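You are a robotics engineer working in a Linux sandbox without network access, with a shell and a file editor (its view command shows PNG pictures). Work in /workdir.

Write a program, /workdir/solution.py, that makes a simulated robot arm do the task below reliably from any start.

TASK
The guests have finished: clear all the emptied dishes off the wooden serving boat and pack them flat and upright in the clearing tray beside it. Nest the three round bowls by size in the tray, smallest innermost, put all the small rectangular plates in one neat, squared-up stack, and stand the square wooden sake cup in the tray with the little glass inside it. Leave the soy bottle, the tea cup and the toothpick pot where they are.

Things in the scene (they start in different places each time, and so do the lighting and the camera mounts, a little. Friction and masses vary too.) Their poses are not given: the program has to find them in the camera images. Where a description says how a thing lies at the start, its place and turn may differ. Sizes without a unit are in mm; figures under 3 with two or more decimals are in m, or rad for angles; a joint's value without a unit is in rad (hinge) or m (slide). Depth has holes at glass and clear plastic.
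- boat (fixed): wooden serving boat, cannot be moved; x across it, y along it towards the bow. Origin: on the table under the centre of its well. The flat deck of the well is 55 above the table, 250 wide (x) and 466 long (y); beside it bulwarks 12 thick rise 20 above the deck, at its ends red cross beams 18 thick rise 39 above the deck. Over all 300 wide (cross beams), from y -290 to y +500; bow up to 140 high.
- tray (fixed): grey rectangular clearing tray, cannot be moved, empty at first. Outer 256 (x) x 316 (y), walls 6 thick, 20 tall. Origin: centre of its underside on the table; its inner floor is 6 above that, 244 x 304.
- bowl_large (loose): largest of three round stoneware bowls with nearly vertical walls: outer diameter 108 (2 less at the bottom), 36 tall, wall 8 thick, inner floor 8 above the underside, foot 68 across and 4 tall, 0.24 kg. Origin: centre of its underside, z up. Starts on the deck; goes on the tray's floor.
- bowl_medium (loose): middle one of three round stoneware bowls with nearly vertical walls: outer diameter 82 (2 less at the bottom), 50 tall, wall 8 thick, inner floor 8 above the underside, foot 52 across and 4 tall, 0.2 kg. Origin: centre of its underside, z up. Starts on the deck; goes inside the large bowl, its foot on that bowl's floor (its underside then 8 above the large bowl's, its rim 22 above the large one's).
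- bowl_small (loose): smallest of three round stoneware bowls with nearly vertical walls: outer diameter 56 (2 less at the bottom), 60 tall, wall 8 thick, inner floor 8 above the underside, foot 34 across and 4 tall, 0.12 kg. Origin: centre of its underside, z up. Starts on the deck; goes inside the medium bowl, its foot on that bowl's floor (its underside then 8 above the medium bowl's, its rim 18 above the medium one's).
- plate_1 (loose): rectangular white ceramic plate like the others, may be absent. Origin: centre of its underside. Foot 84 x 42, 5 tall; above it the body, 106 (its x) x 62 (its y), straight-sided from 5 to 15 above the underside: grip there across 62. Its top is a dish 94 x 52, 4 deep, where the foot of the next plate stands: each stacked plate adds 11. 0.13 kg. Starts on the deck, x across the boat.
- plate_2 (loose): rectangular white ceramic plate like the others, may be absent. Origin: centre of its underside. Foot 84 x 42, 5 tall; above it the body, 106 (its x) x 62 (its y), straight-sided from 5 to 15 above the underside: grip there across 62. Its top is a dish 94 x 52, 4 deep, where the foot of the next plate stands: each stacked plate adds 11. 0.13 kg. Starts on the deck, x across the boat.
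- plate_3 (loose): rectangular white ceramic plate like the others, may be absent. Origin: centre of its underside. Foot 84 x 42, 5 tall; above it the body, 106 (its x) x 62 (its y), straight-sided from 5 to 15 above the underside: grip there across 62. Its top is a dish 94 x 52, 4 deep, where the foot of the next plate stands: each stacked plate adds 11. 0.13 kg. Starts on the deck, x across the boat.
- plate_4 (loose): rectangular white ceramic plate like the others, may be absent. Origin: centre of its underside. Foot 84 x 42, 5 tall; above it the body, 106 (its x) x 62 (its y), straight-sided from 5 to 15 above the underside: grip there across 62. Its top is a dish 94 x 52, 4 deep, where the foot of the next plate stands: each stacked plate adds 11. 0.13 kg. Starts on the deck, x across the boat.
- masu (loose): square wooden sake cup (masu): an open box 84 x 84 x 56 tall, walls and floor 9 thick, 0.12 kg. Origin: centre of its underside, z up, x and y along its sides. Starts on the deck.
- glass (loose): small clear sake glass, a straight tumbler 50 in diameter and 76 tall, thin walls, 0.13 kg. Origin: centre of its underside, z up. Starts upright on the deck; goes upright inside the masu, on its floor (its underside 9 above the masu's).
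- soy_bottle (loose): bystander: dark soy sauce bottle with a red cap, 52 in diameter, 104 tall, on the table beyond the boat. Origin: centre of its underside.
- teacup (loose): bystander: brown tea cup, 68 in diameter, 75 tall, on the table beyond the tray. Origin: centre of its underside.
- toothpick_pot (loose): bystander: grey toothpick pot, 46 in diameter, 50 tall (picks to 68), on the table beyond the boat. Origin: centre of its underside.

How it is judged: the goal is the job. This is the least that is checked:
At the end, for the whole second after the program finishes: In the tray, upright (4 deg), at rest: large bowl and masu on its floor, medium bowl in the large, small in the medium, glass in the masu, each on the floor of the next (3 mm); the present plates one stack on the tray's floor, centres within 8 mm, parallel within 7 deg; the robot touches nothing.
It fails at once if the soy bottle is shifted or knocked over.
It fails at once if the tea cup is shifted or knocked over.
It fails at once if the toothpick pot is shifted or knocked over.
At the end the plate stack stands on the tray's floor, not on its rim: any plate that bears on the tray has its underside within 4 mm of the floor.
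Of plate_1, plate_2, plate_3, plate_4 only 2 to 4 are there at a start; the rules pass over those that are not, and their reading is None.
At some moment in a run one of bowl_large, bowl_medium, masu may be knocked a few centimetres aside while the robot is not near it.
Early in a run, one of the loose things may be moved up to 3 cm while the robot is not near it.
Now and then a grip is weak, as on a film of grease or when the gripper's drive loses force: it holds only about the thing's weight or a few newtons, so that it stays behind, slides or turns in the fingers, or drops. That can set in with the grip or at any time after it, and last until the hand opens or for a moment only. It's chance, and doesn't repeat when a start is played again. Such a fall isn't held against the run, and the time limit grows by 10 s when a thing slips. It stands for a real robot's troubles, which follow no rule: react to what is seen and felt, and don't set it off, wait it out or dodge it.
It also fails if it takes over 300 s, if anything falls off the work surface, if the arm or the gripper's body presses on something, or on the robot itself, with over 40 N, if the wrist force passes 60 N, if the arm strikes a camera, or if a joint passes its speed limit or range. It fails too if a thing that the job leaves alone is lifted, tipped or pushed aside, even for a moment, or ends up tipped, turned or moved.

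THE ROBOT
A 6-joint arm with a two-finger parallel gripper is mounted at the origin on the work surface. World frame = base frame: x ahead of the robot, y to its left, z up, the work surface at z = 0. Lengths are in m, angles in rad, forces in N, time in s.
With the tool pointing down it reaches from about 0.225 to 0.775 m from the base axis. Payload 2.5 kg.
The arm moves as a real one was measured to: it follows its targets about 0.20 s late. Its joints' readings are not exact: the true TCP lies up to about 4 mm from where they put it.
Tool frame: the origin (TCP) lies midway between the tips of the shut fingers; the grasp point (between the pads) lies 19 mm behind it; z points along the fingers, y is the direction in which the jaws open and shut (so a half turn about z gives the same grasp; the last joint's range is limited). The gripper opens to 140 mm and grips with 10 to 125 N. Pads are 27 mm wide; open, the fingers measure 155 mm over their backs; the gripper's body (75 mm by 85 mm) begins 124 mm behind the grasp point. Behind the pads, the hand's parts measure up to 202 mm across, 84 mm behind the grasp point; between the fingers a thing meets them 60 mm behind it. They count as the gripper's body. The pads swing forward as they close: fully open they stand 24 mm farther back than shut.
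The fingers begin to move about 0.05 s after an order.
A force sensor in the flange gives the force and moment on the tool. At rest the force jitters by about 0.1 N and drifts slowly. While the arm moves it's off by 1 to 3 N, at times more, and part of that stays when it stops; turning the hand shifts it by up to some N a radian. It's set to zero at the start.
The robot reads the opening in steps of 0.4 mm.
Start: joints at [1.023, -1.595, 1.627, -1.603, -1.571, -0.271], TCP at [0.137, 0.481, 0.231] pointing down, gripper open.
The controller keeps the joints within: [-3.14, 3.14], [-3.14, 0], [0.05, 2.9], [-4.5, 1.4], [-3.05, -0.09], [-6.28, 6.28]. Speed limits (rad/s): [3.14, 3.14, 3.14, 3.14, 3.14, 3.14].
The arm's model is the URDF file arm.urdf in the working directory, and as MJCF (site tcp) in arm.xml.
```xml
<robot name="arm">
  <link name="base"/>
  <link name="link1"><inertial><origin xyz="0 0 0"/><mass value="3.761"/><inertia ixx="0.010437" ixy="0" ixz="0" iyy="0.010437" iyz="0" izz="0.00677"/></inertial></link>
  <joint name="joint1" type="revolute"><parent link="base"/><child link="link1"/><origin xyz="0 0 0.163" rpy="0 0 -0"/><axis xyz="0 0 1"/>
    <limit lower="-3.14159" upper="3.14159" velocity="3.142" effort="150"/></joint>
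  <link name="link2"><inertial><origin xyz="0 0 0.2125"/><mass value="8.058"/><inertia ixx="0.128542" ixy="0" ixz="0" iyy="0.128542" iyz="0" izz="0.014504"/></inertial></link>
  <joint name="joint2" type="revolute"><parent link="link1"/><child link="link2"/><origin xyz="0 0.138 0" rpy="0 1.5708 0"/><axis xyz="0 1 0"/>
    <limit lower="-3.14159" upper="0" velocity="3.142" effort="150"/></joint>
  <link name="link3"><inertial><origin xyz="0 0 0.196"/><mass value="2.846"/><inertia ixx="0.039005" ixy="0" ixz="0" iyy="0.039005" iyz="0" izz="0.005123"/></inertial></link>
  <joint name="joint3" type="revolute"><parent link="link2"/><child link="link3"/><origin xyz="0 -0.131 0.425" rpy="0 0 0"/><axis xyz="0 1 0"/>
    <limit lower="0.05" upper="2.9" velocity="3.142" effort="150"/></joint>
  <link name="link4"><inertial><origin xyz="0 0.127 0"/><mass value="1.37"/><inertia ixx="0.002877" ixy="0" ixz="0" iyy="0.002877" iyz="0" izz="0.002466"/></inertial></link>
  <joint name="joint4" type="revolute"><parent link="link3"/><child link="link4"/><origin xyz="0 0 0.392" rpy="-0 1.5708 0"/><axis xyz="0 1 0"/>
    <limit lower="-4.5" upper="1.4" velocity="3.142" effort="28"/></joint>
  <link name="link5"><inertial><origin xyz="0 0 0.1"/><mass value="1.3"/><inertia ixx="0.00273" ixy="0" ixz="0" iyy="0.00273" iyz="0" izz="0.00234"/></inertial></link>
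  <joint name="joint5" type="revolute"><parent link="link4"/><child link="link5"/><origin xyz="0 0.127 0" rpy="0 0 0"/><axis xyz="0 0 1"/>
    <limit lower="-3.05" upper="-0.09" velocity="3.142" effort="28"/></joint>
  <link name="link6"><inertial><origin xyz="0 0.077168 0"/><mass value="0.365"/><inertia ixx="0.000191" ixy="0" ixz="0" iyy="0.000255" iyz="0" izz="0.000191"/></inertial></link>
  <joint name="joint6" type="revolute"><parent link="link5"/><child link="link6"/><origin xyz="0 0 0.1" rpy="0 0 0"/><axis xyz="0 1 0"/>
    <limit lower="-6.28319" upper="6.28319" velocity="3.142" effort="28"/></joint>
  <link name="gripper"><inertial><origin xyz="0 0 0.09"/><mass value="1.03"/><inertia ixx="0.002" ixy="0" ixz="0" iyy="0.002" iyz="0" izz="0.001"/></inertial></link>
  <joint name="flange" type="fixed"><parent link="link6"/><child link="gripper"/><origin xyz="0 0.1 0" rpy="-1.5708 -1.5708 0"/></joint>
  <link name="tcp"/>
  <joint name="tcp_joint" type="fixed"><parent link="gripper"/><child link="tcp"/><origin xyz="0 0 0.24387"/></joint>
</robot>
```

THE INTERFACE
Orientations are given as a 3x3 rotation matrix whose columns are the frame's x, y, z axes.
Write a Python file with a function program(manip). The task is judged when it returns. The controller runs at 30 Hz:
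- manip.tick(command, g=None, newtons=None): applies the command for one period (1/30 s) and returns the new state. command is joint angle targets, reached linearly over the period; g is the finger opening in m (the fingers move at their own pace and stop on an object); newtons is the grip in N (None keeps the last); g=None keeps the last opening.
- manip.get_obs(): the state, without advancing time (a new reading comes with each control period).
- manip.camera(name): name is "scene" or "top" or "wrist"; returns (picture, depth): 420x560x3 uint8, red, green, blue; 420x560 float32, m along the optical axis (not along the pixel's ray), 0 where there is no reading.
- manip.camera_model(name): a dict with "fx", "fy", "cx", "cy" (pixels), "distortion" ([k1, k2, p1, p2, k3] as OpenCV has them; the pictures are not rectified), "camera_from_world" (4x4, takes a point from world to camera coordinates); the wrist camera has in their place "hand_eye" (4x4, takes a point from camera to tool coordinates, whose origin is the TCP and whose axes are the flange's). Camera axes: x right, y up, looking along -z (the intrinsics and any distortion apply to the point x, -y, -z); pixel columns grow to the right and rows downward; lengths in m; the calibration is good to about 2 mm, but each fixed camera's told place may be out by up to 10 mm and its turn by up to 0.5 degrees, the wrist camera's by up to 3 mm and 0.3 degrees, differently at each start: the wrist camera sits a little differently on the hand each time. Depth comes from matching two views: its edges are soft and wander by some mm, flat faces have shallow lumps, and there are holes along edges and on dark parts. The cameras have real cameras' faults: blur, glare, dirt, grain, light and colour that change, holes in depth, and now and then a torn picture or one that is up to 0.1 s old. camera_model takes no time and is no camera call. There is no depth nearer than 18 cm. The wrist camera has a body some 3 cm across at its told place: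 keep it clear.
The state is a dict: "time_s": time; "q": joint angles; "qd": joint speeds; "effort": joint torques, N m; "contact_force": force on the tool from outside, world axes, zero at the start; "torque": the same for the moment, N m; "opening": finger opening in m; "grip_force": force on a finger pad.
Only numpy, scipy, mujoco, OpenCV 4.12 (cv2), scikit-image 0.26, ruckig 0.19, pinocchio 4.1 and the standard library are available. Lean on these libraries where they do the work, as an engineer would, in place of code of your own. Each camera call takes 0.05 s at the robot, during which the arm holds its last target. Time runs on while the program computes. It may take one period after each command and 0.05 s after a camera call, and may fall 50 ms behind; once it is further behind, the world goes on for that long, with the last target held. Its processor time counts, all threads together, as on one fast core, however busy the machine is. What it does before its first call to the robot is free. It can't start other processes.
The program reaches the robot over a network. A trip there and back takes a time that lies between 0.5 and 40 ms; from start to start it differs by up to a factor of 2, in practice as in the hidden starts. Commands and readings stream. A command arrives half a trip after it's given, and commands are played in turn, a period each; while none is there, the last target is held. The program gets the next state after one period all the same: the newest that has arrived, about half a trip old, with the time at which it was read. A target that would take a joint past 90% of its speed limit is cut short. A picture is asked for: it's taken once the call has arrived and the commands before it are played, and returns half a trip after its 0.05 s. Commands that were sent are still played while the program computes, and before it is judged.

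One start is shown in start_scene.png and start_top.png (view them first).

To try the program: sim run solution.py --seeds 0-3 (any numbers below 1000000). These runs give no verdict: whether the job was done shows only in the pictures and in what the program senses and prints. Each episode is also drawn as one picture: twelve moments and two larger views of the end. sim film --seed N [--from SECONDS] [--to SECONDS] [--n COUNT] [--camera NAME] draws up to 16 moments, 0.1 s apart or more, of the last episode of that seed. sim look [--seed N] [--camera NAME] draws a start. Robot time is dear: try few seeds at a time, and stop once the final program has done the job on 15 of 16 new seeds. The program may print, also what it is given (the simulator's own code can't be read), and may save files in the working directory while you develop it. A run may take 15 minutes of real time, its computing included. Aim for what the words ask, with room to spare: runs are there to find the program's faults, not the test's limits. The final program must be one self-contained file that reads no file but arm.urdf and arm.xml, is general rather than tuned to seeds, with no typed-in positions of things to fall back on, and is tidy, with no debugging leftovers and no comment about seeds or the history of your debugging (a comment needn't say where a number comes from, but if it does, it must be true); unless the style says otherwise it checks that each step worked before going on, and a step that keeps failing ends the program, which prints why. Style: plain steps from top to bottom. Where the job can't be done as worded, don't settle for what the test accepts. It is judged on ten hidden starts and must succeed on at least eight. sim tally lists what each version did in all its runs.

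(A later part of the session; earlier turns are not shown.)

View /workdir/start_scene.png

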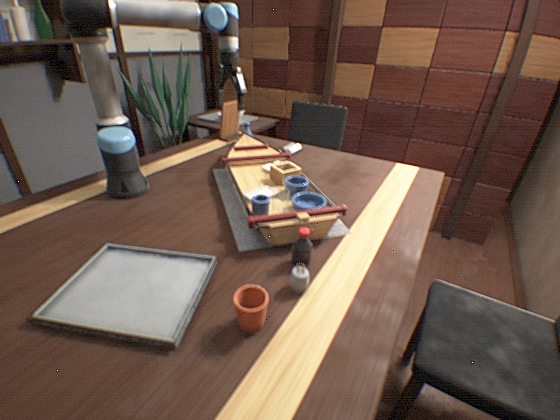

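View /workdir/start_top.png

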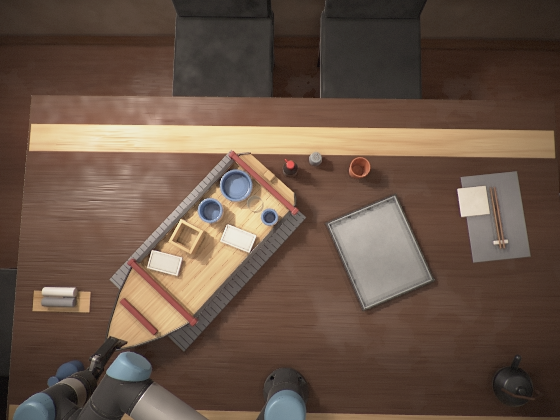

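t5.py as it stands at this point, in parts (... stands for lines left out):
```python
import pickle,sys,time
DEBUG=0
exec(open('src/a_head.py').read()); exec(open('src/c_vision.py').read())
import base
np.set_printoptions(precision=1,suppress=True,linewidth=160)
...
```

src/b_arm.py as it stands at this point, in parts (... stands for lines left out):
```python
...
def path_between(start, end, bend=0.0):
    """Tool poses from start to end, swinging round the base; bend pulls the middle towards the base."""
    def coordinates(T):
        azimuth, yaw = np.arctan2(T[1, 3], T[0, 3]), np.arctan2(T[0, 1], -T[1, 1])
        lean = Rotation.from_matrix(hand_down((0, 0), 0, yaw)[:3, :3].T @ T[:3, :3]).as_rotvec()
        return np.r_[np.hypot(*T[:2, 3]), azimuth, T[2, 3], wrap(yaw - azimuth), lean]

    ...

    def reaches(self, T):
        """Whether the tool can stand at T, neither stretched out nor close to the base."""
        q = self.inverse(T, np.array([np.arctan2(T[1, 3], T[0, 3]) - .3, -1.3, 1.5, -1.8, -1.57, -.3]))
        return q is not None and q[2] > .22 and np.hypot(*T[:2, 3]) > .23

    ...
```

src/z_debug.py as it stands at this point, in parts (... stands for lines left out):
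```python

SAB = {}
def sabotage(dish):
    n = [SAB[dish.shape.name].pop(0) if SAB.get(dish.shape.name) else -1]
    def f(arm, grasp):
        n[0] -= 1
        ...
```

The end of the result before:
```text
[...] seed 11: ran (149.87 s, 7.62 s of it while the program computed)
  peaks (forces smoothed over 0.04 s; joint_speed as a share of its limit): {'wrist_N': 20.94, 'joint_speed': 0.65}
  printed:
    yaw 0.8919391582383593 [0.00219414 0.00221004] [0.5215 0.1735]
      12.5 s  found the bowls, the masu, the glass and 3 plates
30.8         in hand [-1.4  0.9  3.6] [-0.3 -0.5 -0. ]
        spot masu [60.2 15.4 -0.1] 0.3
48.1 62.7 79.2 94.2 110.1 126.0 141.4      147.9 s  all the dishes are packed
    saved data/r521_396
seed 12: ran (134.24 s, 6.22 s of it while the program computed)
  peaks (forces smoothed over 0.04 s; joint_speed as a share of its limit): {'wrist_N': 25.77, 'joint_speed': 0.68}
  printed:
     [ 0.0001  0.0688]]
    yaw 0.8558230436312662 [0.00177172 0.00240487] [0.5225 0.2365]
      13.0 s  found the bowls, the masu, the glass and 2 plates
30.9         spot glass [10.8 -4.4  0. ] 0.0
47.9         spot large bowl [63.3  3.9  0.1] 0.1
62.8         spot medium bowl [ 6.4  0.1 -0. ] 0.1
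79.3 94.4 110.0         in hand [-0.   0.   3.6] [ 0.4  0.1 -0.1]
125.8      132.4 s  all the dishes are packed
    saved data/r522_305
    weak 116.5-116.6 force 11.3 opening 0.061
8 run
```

```bash
cd /workdir; cat > t10.py <<'E'
import numpy as np,glob,sys
from scipy import ndimage
np.set_printoptions(precision=0,suppress=True,linewidth=200)
for f in sorted(glob.glob('data/r*_log.npy')):
    L=np.load(f); g=L[:,5]; lab,n=ndimage.label((g>.05)&(L[:,4]>.02))
    for k in range(1,n+1):
        i=np.nonzero(lab==k)[0]
        if len(i)<8: continue
        j=i[2:-4]; w=j[g[j]<.75*g[i].max()]
        if len(w): print(f,'t0 %.1f dur %.1f onset %.2f dz %.0f'%(L[i[0],0],L[i[-1],0]-L[i[0],0],L[w[0],0]-L[i[0],0],1000*(L[w[0],3]-L[i[0],3])),g[w[0]-2:w[0]+14], (L[w[0]-2:w[0]+14:3,4]*1e4))
E
python3 t10.py; grep -E 'in hand' out.txt | awk '{gsub(/[][]/," "); if ($5>1.5) print}' | head -30
```

```text
data/r452_315_log.npy t0 18.2 dur 8.5 onset 0.27 dz 0 [38. 38. 20.  6.  4.  3.  3.  3. 39. 38. 38. 38. 38. 38. 38. 38.] [831. 839. 839. 831. 831. 831.]
data/r461_243_log.npy t0 96.8 dur 0.7 onset 0.35 dz -0 [37. 37.  7.  6.  6.  6.  6.  6.  6.  6.  6.  5.  4.  0.  0.  0.] [601. 617. 617. 617. 617. 291.]
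data/r461_243_log.npy t0 106.0 dur 8.2 onset 2.18 dz 52 [36. 36. 16. 12. 11. 11. 43. 43. 43. 43. 43. 43. 43. 43. 43. 43.] [601. 613. 594. 594. 594. 594.]
data/r473_415_log.npy t0 32.7 dur 8.2 onset 0.07 dz -0 [ 5.  0.  0.  0. 39. 37. 37. 37. 37. 37. 37. 37. 37. 37. 37. 37.] [881. 881. 835. 835. 835. 835.]
data/r475_415_log.npy t0 36.9 dur 10.8 onset 2.58 dz 74 [36. 37. 26. 12. 43. 43. 43. 43. 43. 43. 43. 43. 43. 43. 43. 43.] [471. 483. 467. 467. 467. 467.]
data/r479_398_log.npy t0 102.1 dur 8.9 onset 0.97 dz 50 [36. 32. 21. 18. 18. 18. 17. 17. 17. 17. 17. 17. 17. 17. 17. 17.] [601. 609. 609. 609. 609. 609.]
data/r484_237_log.npy t0 96.8 dur 0.7 onset 0.32 dz -0 [36. 36. 10. 10. 10. 10. 10. 10. 10.  9.  9.  8.  6.  0.  0.  0.] [601. 613. 613. 613. 613. 272.]
data/r505_324_log.npy t0 35.5 dur 10.2 onset 0.67 dz 26 [38. 37. 18. 15. 14. 14. 14. 14. 14. 14. 14. 14. 14. 14. 14. 14.] [471. 483. 483. 483. 483. 483.]
data/r505_324_log.npy t0 83.8 dur 9.0 onset 0.27 dz 0 [36. 36. 16.  7.  5.  5.  5.  5. 38. 38. 38. 38. 38. 38. 38. 38.] [525. 540. 544. 525. 525. 525.]
data/r522_305_log.npy t0 115.1 dur 8.2 onset 1.40 dz 53 [37. 37. 16. 11. 10. 43. 43. 43. 43. 43. 43. 43. 43. 43. 43. 43.] [601. 613. 594. 594. 594. 594.]
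data/r545_239_log.npy t0 19.7 dur 7.6 onset 0.43 dz 2 [38. 38. 18. 12. 47. 47. 47. 47. 47. 47. 47. 47. 47. 47. 47. 47.] [831. 835. 827. 827. 827. 827.]
data/r545_239_log.npy t0 34.3 dur 10.0 onset 1.30 dz 73 [38. 38. 18. 43. 43. 43. 43. 43. 43. 43. 43. 43. 43. 43. 43. 43.] [471. 467. 467. 467. 467. 467.]
        in hand  -1.5  0.5  4.    -0.1 -0.6 -0.  
        in hand   0.2 -0.   3.9    0.3 -0.1 -0.  
        in hand  -1.2  0.3  1.8    0.  -0.6 -0.  
        in hand   0.1 -0.1  3.6   0.1 0.  0.  
        in hand  -1.5  0.5  2.9    0.  -0.6 -0.  
        in hand  -1.   0.6  2.4   -0.3 -0.6 -0.  
        in hand  1.  0.4 1.9   -0.3  0.5  0.  
        in hand  -0.8  0.8  2.3   -0.2 -0.3 -0.  
        in hand   0.3 -0.   2.3   -0.1  0.1 -0.2 
        in hand  -1.   0.4  2.1   -0.2 -0.6 -0.  
        in hand  -1.4  0.9  3.6   -0.3 -0.5 -0.  
        in hand  -0.8  0.3  2.2    0.  -0.5 -0.  
        in hand  -0.   0.   3.6    0.4  0.1 -0.1
```

```bash
cd /workdir; cp -r src src_v1; python3 - <<'E'
exec(open('ed.py').read())
h='src/a_head.py'
between(h,"    symmetry: float","# ------",'''    foot: tuple         # how far the foot stands in from the wall, and its height
    symmetry: float     # smallest turn about z that leaves it the same, 0 if round
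    grip_depths: tuple  # how far the fingertips may reach below its rim, best first


LARGE = Shape("large bowl", (.054, .054), .036, (.008, .008), .008, (.020, .004), 0, (.024, .018, .012))
MEDIUM = Shape("medium bowl", (.041, .041), .050, (.008, .008), .008, (.015, .004), 0, (.018,))
SMALL = Shape("small bowl", (.028, .028), .060, (.008, .008), .008, (.011, .004), 0, (.014,))
MASU = Shape("masu", (.042, .042), .056, (.009, .009), .009, (0, .004), np.pi / 2, (.036, .028, .015))
GLASS = Shape("glass", (.0247, .0247), .076, (.002, .002), .004, (0, .004), 0, (.024, .014))
PLATE = Shape("plate", (.053, .031), .015, (.006, .005), .011, (.0105, .005), np.pi, (.009,))


''')
sub(h,'''    solid = box_distance(outline_distance(shape, x, y), np.maximum(z - shape.height, -z))
''','''    outer, (inset, step) = outline_distance(shape, x, y), shape.foot
    solid = np.minimum(box_distance(outer, np.maximum(z - shape.height, step - z)),
                       box_distance(outer + inset, np.maximum(z - shape.height, -z)))
''','''def tip_setback''','''def middle(shape, T):
    return T @ pose([0, 0, shape.height / 2])


def flipped(shape, T):
    """The pose turned end for end about the shape's middle."""
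    return T @ pose([0, 0, shape.height], turn([np.pi, 0, 0]))


def tip_setback''','''def gap_xy''','''def azimuth_of(T):
    return np.arctan2(T[1, 3], T[0, 3])


def lean_of(tool):
    return np.pi - tilt_of(tool)


def gap_xy''',
'''def wrap(''','''def nearest_yaw(yaw, T):
    """Yaw or its opposite, whichever heads away from the robot's base at T."""
    return azimuth_of(T) + wrap(yaw - azimuth_of(T), np.pi)


def wrap(''')
between(h,"GRIP_NEWTONS","\n\nclass Failed",'''GRIP_NEWTONS = 35
RELEASE = 0.010      # how much the fingers open to let go
ROOM = 0.0015        # least clearance at which the fingers go down without feeling their way
TOUCH_SPEED = 0.010  # slow enough to stop on a hard contact
TRAVEL_Z = 0.16      # TCP height at which the empty hand clears everything
FALLEN = 0.7         # tilt beyond which a dish has to be stood up again
MAX_LEAN = 0.95      # of the hand from the vertical
TRIES = 5
''')
a='src/b_arm.py'
sub(a,'''        azimuth, yaw = np.arctan2(T[1, 3], T[0, 3]), np.arctan2(T[0, 1], -T[1, 1])
''','''        azimuth, yaw = azimuth_of(T), np.arctan2(T[0, 1], -T[1, 1])
''','np.arctan2(T[1, 3], T[0, 3]) - .3','azimuth_of(T) - .3')
v='src/c_vision.py'
sub(v,"outline(shape, .003, np.multiply(shape.half, inset), 24)","outline(shape, .004, np.multiply(shape.half, inset), 24)")
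E
cat > src/d_plan.py <<'E'
# ---------------------------------------------------------------- planning

@dataclass(eq=False)
class Dish:
    shape: Shape
    pose: np.ndarray
    base: "Dish" = None   # the dish it goes into or onto; None for the tray's floor
    packed: bool = False
    fell: bool = False    # it has been lost or turned, so it may not be the right way up

    def points(self):
        return to_world(self.pose, np.vstack([outline(self.shape, z, count=48)
                                              for z in np.linspace(0, self.shape.height, 4)]))


@dataclass
class Grasp:
    tool: np.ndarray
    held: np.ndarray  # the dish's pose in the tool frame
    width: float      # of the dish between the pads
    opening: float    # of the fingers on the way in
    clearance: float


def wall_points(T, half, z):
    """Points along the top of a rectangular wall."""
    return to_world(T, outline(replace(PLATE, half=half), z, count=320))


def around(points, T, reach):
    return points[np.linalg.norm(points[:, :2] - T[:2, 3], axis=1) < reach]


def hand_clearance(tool, width, opening, points):
    """Least distance to the points from the fingers beside the dish, their links, the body and the camera."""
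    x, y, z = to_local(tool, points).T
    above_tips = -tip_setback(width) - z
    back = opening / 2 + PAD_THICK + np.interp(above_tips, [.028, .06], [0, .024])
    fingers = box_distance(abs(x) - PAD_HALF - np.interp(above_tips, [.035, .06], [0, .006]),
                           np.maximum(abs(y) - back, width / 2 - abs(y)))
    body = np.maximum(np.maximum(-.045 - x, x - np.interp(above_tips, [.16, .19], [.045, .095])), abs(y) - .08)
    return np.minimum(box_distance(fingers, -2 * above_tips), box_distance(body, .1 - above_tips)).min(initial=.05)


def cheapest(options, feasible, complaint):
    """The feasible choice of least cost among (cost, choice) pairs."""
    for _, choice in sorted(options, key=lambda option: option[0]):
        if feasible(choice):
            return choice
    raise Failed(complaint)


def plan_grasp(arm, dish, obstacles, prefer):
    """The grasp from the dish's open side with most room for the fingers and a yaw near prefer."""
    shape, T, options = dish.shape, dish.pose, []
    obstacles = thinned(around(obstacles, T, .125), 2500)
    frame = T if tilt_of(T) > .05 else upright(T[:2, 3], T[2, 3], yaw_of(T))
    for step, yaw in enumerate(np.arange(0, 6.2, np.pi / 2 if shape.symmetry else np.pi / 18)):
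        heading, width = yaw_of(frame) + yaw, 2 * shape.half[1 - step % 2]
        if abs(wrap(heading - azimuth_of(T))) > 1.9:
            continue
        for (rank, depth), play in product(enumerate(shape.grip_depths), (.006, .003)):
            tool = frame @ hand_down((0, 0), shape.height - depth - tip_setback(width), yaw)
            room = hand_clearance(tool, width, width + 2 * play, obstacles)
            cost = (.0015 * rank + .0005 * abs(wrap(heading - prefer)) - .4 * play
                    + .1 * (width - 2 * min(shape.half)) - min(room, .008))
            options.append((cost, Grasp(tool, np.linalg.inv(tool) @ T, width, width + 2 * play, room)))
    return cheapest(options, lambda grasp: arm.reaches(grasp.tool), f"the {shape.name} is out of reach")


def plan_turn(arm, dish, obstacles):
    """A leaning grasp on a fallen dish, and how it is to rest next: upright if that can be, else on its side."""
    shape, T, options = dish.shape, dish.pose, []
    obstacles = thinned(around(obstacles, T, .25), 5000)
    width = 2 * shape.half[0]
    lowest = 0 if shape.symmetry else np.arctan2(T[2, 1], T[2, 0])
    for spin, swing in product(lowest + np.arange(0, 6.2, np.pi / 2 if shape.symmetry else np.pi / 8),
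                               np.arange(0, 6.2, np.pi / 12)):
        frame = pose([0, 0, shape.height / 2], turn([0, 0, spin]))
        grip = frame @ pose([0, 0, 0], turn([0, swing, 0])) @ pose([0, 0, tip_setback(width) + .009])
        tool = T @ grip
        if lean_of(tool) > MAX_LEAN or abs(tool[2, 1]) > .5:
            continue
        room = hand_clearance(tool, width, width + .012, obstacles)
        grasp = Grasp(tool, np.linalg.inv(grip), width, width + .012, room)
        for roll in (0, np.pi / 2, -np.pi / 2):
            height = shape.half[0] if roll else shape.height / 2
            rest = pose([0, 0, height], turn([0, roll, 0])) @ np.linalg.inv(frame)
            if lean_of(rest @ grip) < MAX_LEAN:
                cost = (abs(roll) + .3 * max(lean_of(tool), lean_of(rest @ grip)) + abs(tool[2, 1])
                        + .1 * abs(wrap(yaw_of(tool) - azimuth_of(T))) + 3 * (room < ROOM) - 60 * min(room, .006))
                options.append((cost, (grasp, rest)))
    return cheapest(options, lambda choice: arm.reaches(choice[0].tool) and arm.reaches(hover(choice[0].tool)),
                    f"the fallen {shape.name} is out of reach")


def hover(tool):
    """Where the hand waits before it goes in to the tool pose."""
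    backed = tool @ pose([0, 0, -.05])
    return at_height(backed, max(backed[2, 3], TRAVEL_Z))


def tray_layout(tray):
    """Places on the tray's floor by shape, mirrored so that they are in easiest reach."""
    layouts = [{LARGE: tray @ upright((0, -.078 * sy), TRAY_Z),
                MASU: tray @ upright((-.058 * sx, .078 * sy), TRAY_Z),
                PLATE: tray @ upright((.057 * sx, .074 * sy), TRAY_Z, np.pi / 2)}
               for sx in (-1, 1) for sy in (-1, 1)]
    return min(layouts, key=lambda layout: sum((np.hypot(*T[:2, 3]) - .45) ** 4 for T in layout.values()))


E
cat > src/e_job.py <<'E'
# ---------------------------------------------------------------- the job

class Job:
    """The robot, what it knows of the table, and the steps of the work."""

    def __init__(self, manip):
        self.arm = Arm(manip)
        self.top, self.wrist = Camera(manip, "top"), Camera(manip, "wrist")
        self.boat = self.tray = self.layout = self.bystanders = None
        self.dishes = []
        self.just_seen = []  # the dishes that the last look at a dish showed

    def say(self, text):
        print(f"{self.arm.state['time_s']:6.1f} s  {text}")

    # ---- looking

    def rise(self, z=TRAVEL_Z):
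        if self.arm.goal[2, 3] < z - .002:
            self.arm.move(at_height(self.arm.goal, z), tolerance=.008)

    def glance(self):
        """A wrist view from where the arm stands."""
        self.arm.settle()
        view = View(self.wrist, self.wrist.depth(2), self.arm.tool, self.arm.opening)
        if DEBUG: save_view(self, view)
        return view

    def viewpoint(self, T, z, yaw=None, ahead=.075):
        """A tool pose at height z that has the place T ahead of it, under the camera."""
        yaw = azimuth_of(T) if yaw is None else yaw
        options = [(abs(swing), hand_down(T[:2, 3], z, yaw + swing) @ pose([-ahead, 0, 0]))
                   for swing in np.linspace(-3, 3, 21) if abs(wrap(yaw + swing - azimuth_of(T))) < 2.1]
        return cheapest(options, self.arm.reaches, f"the arm cannot get a view of {T[:2, 3].round(3)}")

    def look(self, T, z, yaw=None, ahead=.075, **move):
        """Go and take a levelled wrist view of the place T."""
        self.arm.move(self.viewpoint(T, z, yaw, ahead), **move)
        view = self.glance()
        self.arm.z_error += view.level(self.boat, self.tray)
        return view

    def ground(self, points):
        """The height of the table, tray or boat under each point, taking their walls a little wide."""
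        x, y = abs(to_local(self.boat, points)[:, :2]).T
        past_floor = (abs(to_local(self.tray, points)[:, :2]) - TRAY_HALF).max(axis=1)
        in_well = y < DECK_HALF[1] - .005
        return np.select([in_well & (x < DECK_HALF[0] - .005), in_well & (x < .143), (y < .3) & (x < .156) & ~in_well,
                          past_floor < -.005, past_floor < .011], [DECK_Z, .075, .1, TRAY_Z, .02], 0)

    def fixed_points(self):
        """Points along the tops of the tray's and the boat's walls, and on the bystanders."""
        rails = [wall_points(self.boat, DECK_HALF + out, .075) for out in (0, .012)]
        beams = [wall_points(self.boat @ pose([0, y, 0]), (.15, .009), .094) for y in (-.242, .242)]
        return np.vstack([*rails, *beams, wall_points(self.tray, TRAY_HALF, .02), self.bystanders])

    def others(self, dish):
        return [other for other in self.dishes if other is not dish]

    def covered(self, dish):
        return dish.shape is PLATE and any(other.base is dish and other.packed for other in self.dishes)

    def obstacles(self, dish, view=None):
        """Points on all but the given dish: from the view, and from memory for what it cannot show."""
        remembered = np.vstack([self.fixed_points()] + [other.points() for other in self.others(dish)])
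        if view is None:
            return remembered
        glass = [other.points() for other in self.others(dish) if other.shape is GLASS]
        seen = view.points[view.solid][::5]
        seen = seen[surface_distance(dish.shape, to_local(dish.pose, seen)) > .004]
        return np.vstack([seen, remembered[~(view.depth_error(remembered) > .012)], *glass])

    def spot(self, view, dish):
        """Update the dish's pose from the view, if it still stands upright at the same height. True if so."""
        shape, T = dish.shape, dish.pose
        if tilt_of(T) > .1:
            return False
        twins = [other for other in self.dishes if other.shape is shape and abs(other.pose[2, 3] - T[2, 3]) < .005]
        found = find_dishes(view, shape, T[2, 3], T[:2, 3], .15 if len(twins) == 1 else .07, min(len(twins), 2))
        found = [P for P in found if min(twins, key=lambda twin: gap_xy(twin.pose, P)) is dish]
        if found:
            if DEBUG: print('    spot', shape.name, ((found[0] - T)[:3, 3] * 1000).round(1), np.degrees(tilt_of(found[0])).round(1))
            dish.pose = found[0]
        return bool(found)

    def spot_neighbours(self, view, dish, reach):
        """Update the dishes near the given one; returns those that were seen."""
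        return [other for other in self.others(dish)
                if gap_xy(other.pose, dish.pose) < reach and not self.covered(other) and self.spot(view, other)]

    def spot_stray(self, view, dish, reach=.09):
        """Update the dish's pose however it lies, within reach of its last place. True if it is seen."""
        shape, centre, matches = dish.shape, middle(dish.shape, dish.pose), []
        if shape is GLASS:
            for xy in hole_spots(view, self.ground(centre[None, :3, 3])[0] + .035, centre[:2, 3], reach):
                spot = np.array([[*xy, 0]])
                floors = [other.pose[2, 3] + other.shape.floor for other in self.others(dish)
                          if outline_distance(other.shape, *to_local(other.pose, spot)[0, :2]) < 0]
                for T in resting_poses(shape, xy, ground=max([*self.ground(spot), *floors])):
                    if T[2, 2] > -.5 and T[1, 2] > -.1:  # the hole looks the same end for end
                        T, score = match_glass(view, T, [0, 1, 3, 4], shape.height / 2)
                        matches.append((T if T[:3, 2] @ dish.pose[:3, 2] > -.3 else flipped(shape, T), score - .15))
        else:
            points = around(view.points[view.solid], centre, reach + .06)
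            points = points[points[:, 2] > self.ground(points) + .005]
            points = points[cKDTree(self.bystanders[:, :2]).query(points[:, :2], distance_upper_bound=.02)[0] > .02]
            for other in self.others(dish):
                points = points[surface_distance(other.shape, to_local(other.pose, points)) > .004]
            matches = [match_clump(view, shape, clump, dish.pose) for clump in clumps(points)[:3]]
        T, score = max(matches, key=lambda match: match[1], default=(None, 0))
        if DEBUG: print('    stray', shape.name, np.round(sorted(m[1] for m in matches)[-4:], 2), T is not None and (T[:3, 3].round(3), T[:3, 2].round(2)))
        if score > .6:
            dish.pose = T
        return score > .6

    # ---- getting to know the table

    def find_boat_and_tray(self):
        """Find both roughly, and whatever else stands on the table, with the top camera."""
        points = self.top.points(frames=10)
        radius = np.hypot(points[:, 0], points[:, 1])
        points = points[(points[:, 0] > 0) & (radius > .15) & (radius < 1) & (abs(points[:, 2] - .05) < .11)]
        table = fit_plane(points[:, :2], points[:, 2], (.02, .01, .005))
        points[:, 2] -= points[:, :2] @ table[:2] + table[2]
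        grid, yaws = HeightMap(points, (.3, 0), .7, .005), np.radians(np.arange(0, 180, 3))
        boat_score, xy, yaw = grid.match(grid.z.clip(0, .095), boat_template, .3, yaws)
        self.boat = upright(xy, 0, yaw)
        tray_score, xy, yaw = grid.match(grid.z.clip(0, .015), tray_template, .22, yaws)
        self.tray = upright(xy, 0, yaw)
        if DEBUG: print(boat_score, tray_score, self.boat[:2, 3], self.tray[:2, 3])
        if boat_score < .04 or tray_score < .004:
            raise Failed("the top camera does not show the boat and the tray")
        off_boat = (abs(to_local(self.boat, points)[:, :2]) > (.165, .31)).any(axis=1)
        off_tray = (abs(to_local(self.tray, points)[:, :2]) > TRAY_HALF + .015).any(axis=1)
        self.bystanders = points[off_boat & off_tray & (points[:, 2] > .03)][::2]

    def calibrate_on_fingers(self):
        """Shift the wrist camera's mount so that it sees the open pads where they are."""
        points = self.wrist.points(frames=4)
        points = points[(abs(points[:, 0]) < .02) & (abs(points[:, 2] + .04) < .015)]
        offsets = []
        for side in (-1, 1):
            pad = points[abs(points[:, 1] - side * self.arm.opening / 2) < .012]
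            if len(pad) < 100:
                raise Failed("the wrist camera does not see the fingers")
            face = np.median(pad[:, 1])
            offsets.append([np.percentile(pad[:, 0], 92) - PAD_HALF, face])
            if DEBUG: print('fingers', len(pad), np.round(offsets[-1], 4), np.median(pad[pad[:, 0] < .006, 1]).round(4), (np.median(pad[side * (pad[:, 1] - face) > .0015, 0]) - PAD_HALF).round(4))
        self.wrist.mount[:2, 3] -= np.mean(offsets, axis=0)

    def measure_tray(self):
        """Locate the tray exactly, then touch its floor to calibrate the wrist camera's height."""
        arm = self.arm
        self.rise(.26)
        view = self.look(self.tray, .26, nearest_yaw(yaw_of(self.tray), self.tray), ahead=.08)
        self.tray = refine_fixture(self.tray, view.points, tray_template, .22, .02)
        self.layout = tray_layout(self.tray)
        spot = hand_down((self.tray[:2, 3] + arm.goal[:2, 3]) / 2, TRAY_Z, yaw_of(arm.goal))
        arm.tick(0.0, 20)
        arm.move(raised(spot, .008), speed=.35, tolerance=.0004)
        if not arm.probe(raised(spot, -.006)):
            raise Failed("the fingers do not feel the tray's floor")
        error = arm.tool[2, 3] - TRAY_Z
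        arm.z_error += error
        self.wrist.mount[2, 3] -= error
        if DEBUG: print('touch', error, arm.z_error, self.tray[:2, 3])

    def view_deck(self):
        """Two views that cover the deck."""
        self.rise(.2)
        self.arm.tick(FULL_OPEN)
        places = sorted((self.boat @ pose([0, y, 0]) for y in (-.1, .1)), key=lambda T: gap_xy(T, self.arm.goal))
        return [self.look(T, .27, nearest_yaw(yaw_of(self.boat), self.boat)) for T in places]

    def on_deck(self, view, shape):
        poses = find_dishes(view, shape, DECK_Z, self.boat[:2, 3], .26, 4 if shape is PLATE else 1)
        return [T for T in poses if (abs(to_local(self.boat, T[:3, 3])[:2]) < DECK_HALF).all()]

    def survey_deck(self):
        """Find the dishes in two views; their disagreement gives the error of the hand's yaw."""
        first, second = self.view_deck()
        dishes, shifts = [], []
        for shape in (MASU, GLASS, LARGE, MEDIUM, SMALL, PLATE):
            poses = self.on_deck(second, shape)
            for T in self.on_deck(first, shape):
                twins = [other for other in poses if gap_xy(T, other) < .05]
                if twins:
                    shifts.append(twins[0][:2, 3] - T[:2, 3])
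                elif shape is PLATE or not poses:
                    poses.append(T)
            if not poses:
                raise Failed(f"the {shape.name} is not seen on the deck")
            dishes += [Dish(shape, T) for T in poses]
        if len(shifts) < 3:
            raise Failed("the two views of the deck have too little in common")
        baseline, shift = second.tool[:2, 3] - first.tool[:2, 3], np.median(shifts, axis=0)
        error = (baseline[1] * shift[0] - baseline[0] * shift[1]) / (baseline @ baseline)
        self.arm.yaw_error += error
        points = [to_world(view.tool @ upright((0, 0), 0, error), to_local(view.tool, view.points))
                  for view in (first, second)]
        self.boat = refine_fixture(self.boat, np.vstack(points), boat_template, .3, .094)
        self.dishes = dishes
        masu, glass, large, medium, small = dishes[:5]
        glass.base, medium.base, small.base = masu, large, medium
        if DEBUG: print('yaw', np.degrees(error), len(shifts))
        self.say(f"found the bowls, the masu, the glass and {len(dishes) - 5} plates")

    # ---- picking a dish up

    def next_dish(self):
        """The first dish in order whose base is in place and which leaves the fingers room."""
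        room = {}
        for dish in self.dishes:
            if not dish.packed and (dish.base is None or dish.base.packed):
                room[dish] = (1 if tilt_of(dish.pose) > FALLEN
                              else plan_grasp(self.arm, dish, self.obstacles(dish), 0).clearance)
                if room[dish] > .005:
                    break
        dish = max(room, key=room.get)
        if dish.shape is PLATE:
            stack = [other for other in self.dishes if other.packed and other.shape is PLATE]
            dish.base = max(stack, key=lambda plate: plate.pose[2, 3], default=None)
        return dish

    def look_at(self, dish):
        """Measure the dish from close by; returns points on what is round it."""
        shape, T = dish.shape, dish.pose
        self.rise()
        self.arm.tick(FULL_OPEN)
        if abs(T[2, 2]) < .5 and shape is not GLASS:  # on its side: look into its end
            axis = nearest_yaw(np.arctan2(T[1, 2], T[0, 2]), T)
            side = upright(middle(shape, T)[:2, 3], 0, axis) @ pose([-.13 if np.hypot(*T[:2, 3]) > .45 else .13, 0, 0])
            view = self.look(side, TRAVEL_Z, nearest_yaw(axis + np.pi / 2, side))
        elif tilt_of(T) > FALLEN:
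            view = self.look(middle(shape, T), TRAVEL_Z)
        else:
            grasp = plan_grasp(self.arm, dish, self.obstacles(dish), azimuth_of(T))
            view = self.look(T, max(TRAVEL_Z, T[2, 3] + shape.height + .025), yaw_of(grasp.tool))
        self.just_seen = self.spot_neighbours(view, dish, .17)
        if not (self.spot(view, dish) or self.spot_stray(view, dish)):
            raise Failed(f"the {shape.name} is not where it was")
        return self.obstacles(dish, view)

    def choose_grasp(self, dish):
        """Look at the dish and plan the grasp; first stand it up or make room round it if need be."""
        drags = 0
        for _ in range(7):
            obstacles = self.look_at(dish)
            if dish.shape is GLASS and dish.fell and tilt_of(dish.pose) < .1:
                self.feel_for_mouth(dish)
            if tilt_of(dish.pose) > FALLEN:
                self.turn_over(dish, obstacles)
                continue
            grasp = plan_grasp(self.arm, dish, obstacles, yaw_of(self.arm.goal))
            if DEBUG: print('    grasp', dish.shape.name, round(grasp.clearance, 4), grasp.width, grasp.opening, grasp.tool[:3, 3].round(3))
            if grasp.clearance > ROOM or drags == 2 or dish.shape in (SMALL, GLASS):
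                return grasp
            self.drag_clear(dish, obstacles)
            drags += 1
        raise Failed(f"the {dish.shape.name} will not stand ready to be gripped")

    def grip(self, dish, grasp):
        """Bring the fingers round the dish and close them."""
        arm, name = self.arm, dish.shape.name
        arm.tick(grasp.opening)
        arm.move(hover(grasp.tool), tolerance=.001)
        if lean_of(grasp.tool) > .05 or grasp.clearance < ROOM:
            arm.move(grasp.tool @ pose([0, 0, -.05]), speed=.25)
        if grasp.clearance >= ROOM:
            arm.move(grasp.tool, speed=.25, accel=.8, tolerance=.0004)
        elif arm.probe(grasp.tool, 10):
            raise Failed(f"there is no room for the fingers beside the {name}")
        arm.set_opening(0.0, GRIP_NEWTONS)
        if DEBUG: print('    closed', round(arm.opening, 4), round(arm.state['grip_force'], 1))
        if abs(arm.opening - grasp.width) > .007:
            raise Failed(f"the fingers closed to {arm.opening * 1000:.0f} mm on the {name}")

    # ---- bringing it to its place

    def watch(self, dish, grasp):
        """A check for every period of a move, which fails once the dish is gone from the fingers."""
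        if DEBUG: sab = sabotage(dish)
        def dropped():
            if DEBUG: sab(self.arm, grasp)
            if self.arm.opening < grasp.width - .01:
                dish.pose, dish.fell = self.arm.tool @ grasp.held, True
                raise Failed(f"the {dish.shape.name} slipped out of the fingers")
            return False
        return dropped

    def measure_in_hand(self, view, dish, grasp):
        T = view.tool @ grasp.held
        T = fit_glass(view, T, range(5)) if dish.shape is GLASS else fit_dish(view, dish.shape, T)
        if T is None:
            raise Failed(f"the {dish.shape.name} has moved in the fingers")
        if DEBUG: print('    in hand', ((np.linalg.inv(view.tool) @ T - grasp.held)[:3, 3] * 1000).round(1), np.degrees(Rotation.from_matrix((view.tool[:3, :3].T @ T[:3, :3]) @ grasp.held[:3, :3].T).as_rotvec()).round(1))
        dish.pose, grasp.held = T, np.linalg.inv(view.tool) @ T

    def seat(self, dish):
        """The dish's pose in or on its base."""
        base = dish.base
        return upright(base.pose[:2, 3], base.pose[2, 3] + base.shape.floor, yaw_of(base.pose))

    def free_places(self, shape, obstacles):
        """(cost, place) on the tray's floor for the shape: its own place if that is free, else the best left."""
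        places = []
        obstacles = thinned(around(obstacles[obstacles[:, 2] > TRAY_Z + .006], self.tray, .21), 1200)
        grid = np.array(list(product(np.arange(-.24, .24, .008), np.arange(-.24, .24, .008), [0])))
        for yaw in (0, np.pi / 2) if shape is PLATE else (0,):
            frame = self.layout[shape] @ upright((0, 0), 0, yaw)
            centres = to_local(self.tray, to_world(frame, grid))[:, :2]
            shifts = grid[(abs(centres) < TRAY_HALF - min(shape.half)).all(axis=1)]
            x, y, _ = to_local(frame, obstacles).T
            room = outline_distance(shape, x - shifts[:, :1], y - shifts[:, 1:2]).min(axis=1)
            costs = .03 * np.linalg.norm(shifts, axis=1) + .001 * yaw - np.minimum(room, .018)
            places += [(costs[i], frame @ pose(shifts[i])) for i in np.argsort(costs)[:8] if room[i] > .001]
        return places

    def plan_release(self, dish, grasp, obstacles):
        """The tool pose that sets the held dish in its place with room to open the fingers."""
        shape, options = dish.shape, []
        for cost, place in [(0, self.seat(dish))] if dish.base else self.free_places(shape, obstacles):
            near = thinned(around(obstacles[obstacles[:, 2] > place[2, 3] + .006], place, .12), 1500)
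            for yaw in np.arange(0, 6.2, shape.symmetry or np.pi / 8):
                tool = place @ upright((0, 0), 0, yaw) @ np.linalg.inv(grasp.held)
                if abs(wrap(yaw_of(tool) - azimuth_of(place))) < 1.9:
                    room = hand_clearance(tool, grasp.width, grasp.width + RELEASE, near)
                    swing = abs(wrap(yaw_of(tool) - yaw_of(self.arm.goal)))
                    options.append((cost + .0015 * swing - 2 * min(room, .006), tool))
        return cheapest(options, self.arm.reaches, f"there is no place for the {shape.name} within reach")

    def plan_route(self, dish, start, end, release):
        """The bend that keeps the dish low and away from the bystanders, and its underside's height."""
        routes = []
        for bend in (0, .04, .08, .12):
            xy = np.array([T[:2, 3] for T in path_between(start, end, bend) + path_between(end, release)])
            track, top = cKDTree(xy), .02
            # A dish that has not just been seen may have been knocked towards the route.
            loose = [(other.points(), .015 if other in self.just_seen else .09) for other in self.others(dish)]
            for points, margin in [(self.fixed_points(), .025)] + loose:
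                under = track.query(points[:, :2])[0] < np.hypot(*dish.shape.half) + margin
                top = points[under, 2].max(initial=top)
            crowding = np.maximum(.16 - cKDTree(self.bystanders[:, :2]).query(xy)[0], 0).mean()
            too_near = np.hypot(*xy.T).min() < .24
            routes.append((crowding + .3 * top + .05 * bend + too_near, bend, top + .014))
        return min(routes)[1:]

    def carry(self, dish, grasp):
        """Lift the gripped dish and carry it to where its place is in view; returns that view."""
        arm, start, dropped = self.arm, self.arm.goal, self.watch(dish, grasp)
        release = self.plan_release(dish, grasp, self.obstacles(dish))
        place = release @ grasp.held
        end = self.viewpoint(place, .19, yaw_of(release), ahead=.105)
        bend, underside = self.plan_route(dish, start, end, release)
        rim = dish.base.pose[2, 3] + dish.base.shape.height if dish.base else .02

        def lift():
            z = arm.goal[2, 3] + underside - dish.points()[:, 2].min()
            if z > arm.goal[2, 3] + .002:
                arm.move(at_height(arm.goal, z), speed=.2, accel=.8, stop=dropped)

        underside = max(underside, dish.pose[2, 3] + .02)
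        lift()
        self.measure_in_hand(self.glance(), dish, grasp)
        if arm.state["grip_force"] < .7 * GRIP_NEWTONS:
            raise Failed(f"the grip on the {dish.shape.name} is weak")
        lift()
        view = self.look(place, max(arm.goal[2, 3], rim + .075), yaw_of(end), ahead=.105,
                         speed=.35, accel=.8, bend=bend, stop=dropped)
        if dish.base and not self.spot(view, dish.base):
            view = self.look(place, .26, yaw_of(end), ahead=.105, speed=.2, accel=.8, stop=dropped)
            if not self.spot(view, dish.base):
                raise Failed(f"the {dish.base.shape.name} is not where it was")
        self.measure_in_hand(view, dish, grasp)
        return view

    def set_down(self, dish, grasp, tool, overshoot):
        """Feel the last millimetres down to the tool pose and let go."""
        arm = self.arm
        touched = arm.probe(raised(tool, -overshoot))
        if DEBUG: print('    touched', touched, ((arm.tool - tool)[:3, 3] * 1000).round(1))
        dish.pose = at_height(arm.tool, max(arm.tool[2, 3], tool[2, 3])) @ grasp.held
        arm.set_opening(grasp.width + RELEASE)
        arm.move(arm.goal @ pose([0, 0, -.04]), speed=.15, tolerance=.01)

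    def place(self, dish, grasp, view):
        """Lower the dish into its place."""
        arm, dropped = self.arm, self.watch(dish, grasp)
        tool = self.plan_release(dish, grasp, self.obstacles(dish, view))
        depth = dish.base.shape.height - dish.base.shape.floor if dish.base else 0
        arm.move(at_height(tool, arm.goal[2, 3]), speed=.25, accel=.8, tolerance=.001, stop=dropped)
        arm.move(raised(tool, depth + .004), speed=.2, accel=.8, tolerance=.0005, stop=dropped)
        if depth > .01:
            if arm.probe(raised(tool, depth - .005), 6):
                raise Failed(f"the {dish.shape.name} catches on the {dish.base.shape.name}")
            arm.move(raised(tool, .004), speed=.1, accel=.8, tolerance=.0005, stop=dropped)
        self.set_down(dish, grasp, tool, .008 if dish.shape is GLASS else .003)

    def seated(self, view, dish):
        """Whether the view shows the dish upright in its place."""
        z = self.seat(dish)[2, 3] if dish.base else TRAY_Z
        dish.pose = upright(dish.pose[:2, 3], z, yaw_of(dish.pose))
        if not self.spot(view, dish):
            return False
        T = fit_glass(view, dish.pose, [0, 1, 3, 4]) if dish.shape is GLASS else dish.pose
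        if T is None or tilt_of(T) > np.radians(2.5) or abs(T[2, 3] - z) > .002:
            return False
        if dish.base is None:
            return (abs(to_local(self.tray, dish.points())[:, :2]) < TRAY_HALF + .003).all()
        if DEBUG: print('    off', (to_local(self.seat(dish), dish.pose[:3, 3]) * 1000).round(1))
        if dish.shape is PLATE and not self.covered(dish):
            return gap_xy(T, dish.base.pose) < .003 and abs(wrap(yaw_of(T) - yaw_of(dish.base.pose), np.pi)) < .04
        return gap_xy(T, dish.base.pose) < .014

    def check(self, dish):
        self.rise()
        self.arm.tick(FULL_OPEN)
        if not self.seated(self.look(dish.pose, TRAVEL_Z, yaw_of(self.arm.goal)), dish):
            raise Failed(f"the {dish.shape.name} does not sit in its place")

    # ---- putting mishaps right

    def free_hand(self, dish, grasp):
        """If the dish is still in the hand, set it down where it was picked up."""
        arm = self.arm
        if grasp and abs(arm.opening - grasp.width) < .007:
            try:
                dropped = self.watch(dish, grasp)
                if gap_xy(arm.goal, grasp.tool) > .005:
                    self.rise(.21)
                    arm.move(at_height(grasp.tool, .21), speed=.3, accel=.8, stop=dropped)
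                arm.move(raised(grasp.tool, max(dish.shape.grip_depths)), speed=.2, accel=.8, stop=dropped)
                self.set_down(dish, grasp, grasp.tool, .002)
            except Failed as why:
                self.say(why)
        elif arm.state["grip_force"] > 1:
            arm.set_opening(min(arm.opening + RELEASE, FULL_OPEN))
        self.rise()
        arm.tick(FULL_OPEN)

    def search(self, dish):
        """Look for a lost dish: first where it was last, then all over the work area."""
        between = (self.boat + self.tray) / 2
        last = dish.pose[:3, 3] * min(1, .75 / np.hypot(*dish.pose[:2, 3]))
        self.rise(.2)
        for place in (pose(last), between, self.tray, self.boat, pose(between[:3, 3] * .75)):
            view = self.look(place, .24)
            self.spot_neighbours(view, dish, .4)
            if self.spot_stray(view, dish, .6):
                return
        raise Failed(f"the {dish.shape.name} is nowhere to be seen")

    def drag_clear(self, dish, obstacles):
        """Reach into a hemmed-in dish with shut fingers and slide it to where it can be gripped."""
        arm, shape, options = self.arm, dish.shape, []
        frame = upright(dish.pose[:2, 3], dish.pose[2, 3], yaw_of(dish.pose))
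        walls = around(obstacles[obstacles[:, 2] > frame[2, 3] + .006], frame, .13)
        for step, yaw in enumerate(yaw_of(frame) + np.arange(0, 6.2, np.pi / 2 if shape.symmetry else np.pi / 4)):
            for shift in (.012, .024):
                heading = np.array([np.cos(yaw), np.sin(yaw), 0])
                moved = pose(shift * heading) @ frame
                overlap = -outline_distance(shape, *to_local(moved, walls)[:, :2].T).min(initial=0)
                room = plan_grasp(arm, Dish(shape, moved), obstacles, 0).clearance
                stroke = shape.half[step % 2] - shape.wall[step % 2] - PAD_HALF + shift
                options.append((3 * overlap + .05 * shift - min(room, .008), yaw, heading, stroke, moved))
        _, yaw, heading, stroke, moved = min(options, key=lambda option: option[0])
        inside = frame[2, 3] + max(shape.floor + .001, shape.height - .025)
        tool = hand_down(frame[:2, 3], inside, nearest_yaw(yaw, frame))
        arm.tick(0.0, 20)
        arm.move(hover(tool))
        arm.move(raised(tool, .004 if tilt_of(dish.pose) < .05 else .03), speed=.2, tolerance=.0004)
        arm.probe(tool)
        arm.probe(pose(stroke * heading) @ arm.goal, 8)
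        arm.move(pose(-.004 * heading) @ arm.goal, speed=.05)
        dish.pose = moved
        self.say(f"slid the {shape.name} clear of its neighbours")

    def feel_for_mouth(self, glass):
        """The glass looks the same upside down: try whether the shut fingers go into it."""
        arm = self.arm
        rim = hand_down(glass.pose[:2, 3], glass.pose[2, 3] + GLASS.height, yaw_of(arm.goal))
        arm.tick(0.0, 20)
        arm.move(hover(rim))
        arm.move(raised(rim, .005), speed=.2, tolerance=.0004)
        if arm.probe(raised(rim, -.008)):
            glass.pose = flipped(GLASS, glass.pose)
            self.say("the glass is upside down")
        glass.fell = False
        self.rise()

    def plan_rest(self, dish, grasp, rest, obstacles):
        """The tool pose that sets the turned dish down in the open; if on its side, mouth towards the robot."""
        spots = np.array([[radius * np.cos(azimuth), radius * np.sin(azimuth), 0]
                          for radius in np.arange(.3, .62, .03) for azimuth in np.arange(-1.3, 1.3, .08)])
        spots[:, 2] = self.ground(spots)
        raised_points = obstacles[obstacles[:, 2] > self.ground(obstacles) + .006]
        walls = np.vstack([thinned(raised_points, 3000), self.fixed_points()])
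        space = cKDTree(walls[:, :2]).query(spots[:, :2])[0]
        costs = .1 * np.linalg.norm(spots - dish.pose[:3, 3], axis=1) - np.minimum(space, .11)
        options = []
        for i, yaw in product(np.argsort(costs)[:12], np.arange(0, 6.2, np.pi / 6)):
            T = upright(spots[i, :2], spots[i, 2], yaw) @ rest
            tool = T @ np.linalg.inv(grasp.held)
            if hand_clearance(tool, grasp.width, grasp.opening, walls) > .004:
                outwards = T[:2, 2] @ T[:2, 3] / np.hypot(*T[:2, 3])
                options.append((costs[i] + .03 * outwards + .01 * abs(wrap(yaw_of(tool) - azimuth_of(T))), tool))
        return cheapest(options, lambda tool: self.arm.reaches(tool) and self.arm.reaches(at_height(tool, .2)),
                        f"there is no room to stand the {dish.shape.name} up")

    def turn_over(self, dish, obstacles):
        """Give a fallen dish a quarter turn towards upright and set it down in the open."""
        arm = self.arm
        if dish.shape is PLATE:
            raise Failed("a plate has fallen over and cannot be turned back")
        grasp, rest = plan_turn(arm, dish, obstacles)
        tool, dropped = self.plan_rest(dish, grasp, rest, obstacles), self.watch(dish, grasp)
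        if DEBUG: print('    turn', round(grasp.clearance, 4), np.degrees([lean_of(grasp.tool), lean_of(tool), tilt_of(rest)]).round(), tool[:3, 3].round(3))
        self.grip(dish, grasp)
        height = .2 if max(self.ground(np.linspace(grasp.tool[:3, 3], tool[:3, 3], 20))) > .03 else TRAVEL_Z
        for target in (at_height(grasp.tool, height), at_height(tool, height), raised(tool, .01)):
            arm.move(target, speed=.25, accel=.8, tolerance=.001, stop=dropped)
        self.set_down(dish, grasp, tool, .008)
        dish.fell = True
        self.say(f"turned the {dish.shape.name}")

    # ---- the whole

    def pack(self, dish):
        """Bring one dish to its place; after a mishap, find it again and start over."""
        for _ in range(TRIES):
            in_hand = None
            try:
                grasp = self.choose_grasp(dish)
                self.grip(dish, grasp)
                in_hand = grasp
                view = self.carry(dish, grasp)
                self.place(dish, grasp, view)
                in_hand = None
                self.check(dish)
                dish.packed = True
                self.say(f"packed the {dish.shape.name}")
                return
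            except Failed as why:
                self.say(why)
                self.free_hand(dish, in_hand)
                self.search(dish)
        raise Failed(f"the {dish.shape.name} could not be packed in {TRIES} tries")

    def inspect(self):
        """Look the deck and the tray over; whatever is not in its place is marked to be packed."""
        for view in self.view_deck():
            for T in self.on_deck(view, PLATE):
                if all(gap_xy(T, dish.pose) > .05 for dish in self.dishes):
                    self.dishes.append(Dish(PLATE, T))
        view = self.look(self.tray, .25, nearest_yaw(yaw_of(self.tray), self.tray))
        for dish in self.dishes:
            if not dish.packed or self.covered(dish):
                continue
            lower = dish.base if dish.shape is PLATE else None
            if lower and self.spot(view, dish):  # the stack hides its lower plates, and moves as one
                lower.pose = at_height(dish.pose, lower.pose[2, 3])
            if not (self.seated(view, dish) or self.seated(self.look(dish.pose, .2), dish)):
                if any(other.base is dish for other in self.dishes):
                    raise Failed(f"the {dish.shape.name} has been upset with other dishes in it")
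                self.say(f"the {dish.shape.name} no longer sits in its place")
                dish.packed = False

    def finished(self):
        return all(dish.packed for dish in self.dishes)


def program(manip):
    job = Job(manip)
    try:
        job.find_boat_and_tray()
        job.calibrate_on_fingers()
        job.measure_tray()
        job.survey_deck()
        for _ in range(TRIES):
            while not job.finished():
                job.pack(job.next_dish())
            job.inspect()
            if job.finished():
                job.say("all the dishes are packed")
                break
        else:
            raise Failed("the dishes do not stay in their places")
    except Failed as why:
        job.say(f"stopped: {why}")
    if DEBUG: save_log(job)
E
rm src/d_task.py; python3 - <<'E'
exec(open('ed.py').read())
v='src/c_vision.py'
sub('src/a_head.py','import dataclass\n','import dataclass, replace\n')
sub(v,'''    def pixels(self''','''    def points(self, frames):
        """What the camera sees, in the frame that it is mounted in."""
        return to_world(self.mount, (self.rays * self.depth(frames)[..., None]).reshape(-1, 3))

    def pixels(self''',
'''class View:''','''def refine_fixture(T, points, template, reach, top):
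    """The exact pose of the boat or the tray, known to be about at T, whose walls rise to top."""
    grid = HeightMap(points, T[:2, 3], reach + .04, .002)
    yaws = yaw_of(T) + np.radians(np.arange(-4, 4.1, .5))
    _, xy, yaw = grid.match(grid.z.clip(top - .04, top), template, reach, yaws)
    return upright(xy, 0, yaw)


class View:''',
"def match_glass(view, T, free):","def match_glass(view, T, free, pivot):",
"T = refine(GLASS, T, lambda P: .5 + .5 * np.tanh(margin(P) / blur) - holes, list(free))","T = refine(T, lambda P: .5 + .5 * np.tanh(margin(P) / blur) - holes, list(free), pivot)",
"match_glass(view, T, free)\n    if","match_glass(view, T, free, GLASS.height)\n    if",
'''        T = refine(shape, T, lambda P: surface_distance(shape, to_local(P, points)),
                   [0, 1, 2, 3, 4, 5] if shape.symmetry else [0, 1, 2, 3, 4], loss="soft_l1", f_scale=.001, gtol=None)
''','''        T = fit_surface(shape, T, points, "soft_l1", .001)
''','''        T = refine(shape, T, lambda P: surface_distance(shape, to_local(P, points)),
                   [0, 1, 2, 3, 4, 5] if shape.symmetry else [0, 1, 2, 3, 4], loss="cauchy", f_scale=scale, gtol=None)
''','''        T = fit_surface(shape, T, points, "cauchy", scale)
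''','''def clumps(''','''def match_clump(view, shape, clump, last):
    """The best pose and score for the dish as this clump of points; its last pose wins a tie."""
    points = thinned(clump, 500)
    xy = cv2.minEnclosingCircle(clump[:, :2].astype(np.float32))[0]
    matches = [match_dish(view, shape, T, points) for T in resting_poses(shape, xy, top=np.percentile(clump[:, 2], 97))]
    best, _ = max(matches, key=lambda match: match[1])
    T, score = match_dish(view, shape, last, points)
    matches += [match_dish(view, shape, flipped(shape, best), points), (T, score + .01)]
    if DEBUG: print('      clump', len(clump), [(round(s, 2), P[:3, 2].round(1).tolist()) for P, s in sorted(matches, key=lambda m: -m[1])[:5]])
    return max(matches, key=lambda match: match[1])


def clumps(''')
between(v,"def adjusted","def thinned",'''def refine(T, residuals, free, pivot, **options):
    """The pose near T with the least residuals(pose).

    It moves only in the free ones of x, y, z and the turns about them, at height pivot on its own axis.
    """
    start = np.full(len(free), 10.0)  # away from zero, so that the solver's relative steps are of even size

    def moved(values):
        change = np.zeros(6)
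        change[free] = values - start
        return T @ pose([0, 0, pivot] + .001 * change[:3], turn(.02 * change[3:])) @ pose([0, 0, -pivot])

    return moved(least_squares(lambda values: residuals(moved(values)), start, xtol=1e-3, max_nfev=15, **options).x)


def fit_surface(shape, T, points, loss, scale):
    return refine(T, lambda P: surface_distance(shape, to_local(P, points)), list(range(6 if shape.symmetry else 5)),
                  shape.height, loss=loss, f_scale=scale, gtol=None)


''')
sub('src/e_job.py',"T, score = match_glass(view, T, [0, 1, 3, 4], shape.height / 2)","free = [0, 1, 3, 4] if T[2, 2] > .5 else [0, 1, 2, 3, 4]\n                        T, score = match_glass(view, T, free, shape.height / 2)",
"free = [0, 1, 3, 4] if T[2, 2] > .5 else [0, 1, 2, 3, 4]","free = [0, 1, 3, 4] if T[2, 2] > .5 else [1, 2, 3, 4]  # all but its height")
sub('src/z_debug.py',"    n = [SAB[dish.shape.name].pop(0) if SAB.get(dish.shape.name) else -1]","    import sys\n    n = [SAB[dish.shape.name].pop(0) if SAB.get(dish.shape.name) and sys._getframe(2).f_code.co_name == 'carry' else -9]")
E
sh build.sh; rm data/r*; (cat dev.py; echo "SAB.update({'glass':[58],'medium bowl':[60],'small bowl':[58],'plate':[55]})") > drop.py; sim run drop.py --seeds 6 > out.txt; grep fingers out.txt | head -2; sh brief.sh out.txt
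```

```text
    fingers 895 [-0.0007 -0.07  ] -0.0699 -0.0008
    fingers 1300 [-0.0009  0.0706] 0.0706 -0.0009
seed 6: ran (82.78 s, 13.41 s of it while the program computed)
  peaks (forces smoothed over 0.04 s; joint_speed as a share of its limit): {'wrist_N': 20.81, 'joint_speed': 0.68}
  printed:
    yaw 0.9861692504952205 6
      13.0 s  found the bowls, the masu, the glass and 3 plates
32.2         spot large bowl [11.5 46.2  0.1] 0.1
        spot medium bowl [ 0.7 28.1 -0. ] 0.1
       >>> test drop at [0.594 0.189 0.181] 39.825
      40.2 s  the glass slipped out of the fingers
        stray glass [0.44 0.64 0.66 0.75] (array([ 0.569, -0.059,  0.02 ]), array([-0.37, -0.78,  0.5 ]))
        spot small bowl [-2.6 -9.   0. ] 1.5
        stray glass [0.83 0.83 0.84 0.84] (array([ 0.571, -0.054,  0.027]), array([-0.38, -0.92, -0.07]))
        turn 0.0089 [49. 45.  0.] [ 0.553 -0.102  0.03 ]
      56.2 s  turned the glass
       glass overlap 0.64
        stray glass [0.02 0.02 0.02 0.48] (array([ 0.556, -0.102,  0.   ]), array([-0.01,  0.  ,  1.  ]))
      59.6 s  the glass is not where it was
        spot small bowl [2.8 9.  0. ] 0.2
        stray glass [-0.03 -0.02 -0.02  0.41] (array([ 0.556, -0.103,  0.   ]), array([-0.01,  0.01,  1.  ]))
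        stray glass [0.24 0.24 0.25 0.7 ] (array([ 0.557, -0.103,  0.   ]), array([-0.03,  0.01,  1.  ]))
       glass overlap 0.62
        stray glass [0.01 0.02 0.02 0.47] (array([ 0.556, -0.102,  0.   ]), array([-0.01, -0.  ,  1.  ]))
      65.2 s  the glass is not where it was
        stray glass [-0.03 -0.03 -0.02  0.42] (array([ 0.556, -0.102, -0.   ]), array([-0., -0.,  1.]))
        stray glass [0.23 0.24 0.25 0.71] (array([ 0.557, -0.103,  0.   ]), array([-0.03,  0.01,  1.  ]))
       glass overlap 0.62
        stray glass [0.01 0.01 0.01 0.47] (array([ 0.556, -0.101,  0.   ]), array([-0.  , -0.01,  1.  ]))
      71.1 s  the glass is not where it was
        stray glass [-0.03 -0.03 -0.03  0.41] (array([ 0.555, -0.102, -0.   ]), array([-0.,  0.,  1.]))
        stray glass [0.24 0.24 0.25 0.71] (array([ 0.557, -0.103,  0.   ]), array([-0.03,  0.01,  1.  ]))
       glass overlap 0.62
        stray glass [0.01 0.01 0.01 0.48] (array([ 0.556, -0.102,  0.   ]), array([-0.  , -0.01,  1.  ]))
      76.8 s  the glass is not where it was
        stray glass [-0.03 -0.03 -0.03  0.41] (array([ 0.555, -0.103, -0.   ]), array([-0.,  0.,  1.]))
        stray glass [0.24 0.24 0.25 0.7 ] (array([ 0.557, -0.103,  0.   ]), array([-0.03,  0.01,  1.  ]))
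      80.6 s  stopped: the glass could not be packed in 5 tries
    saved data/r473_415
    weak 40.0-40.1 force 0.2 opening 0.053
1 run
```

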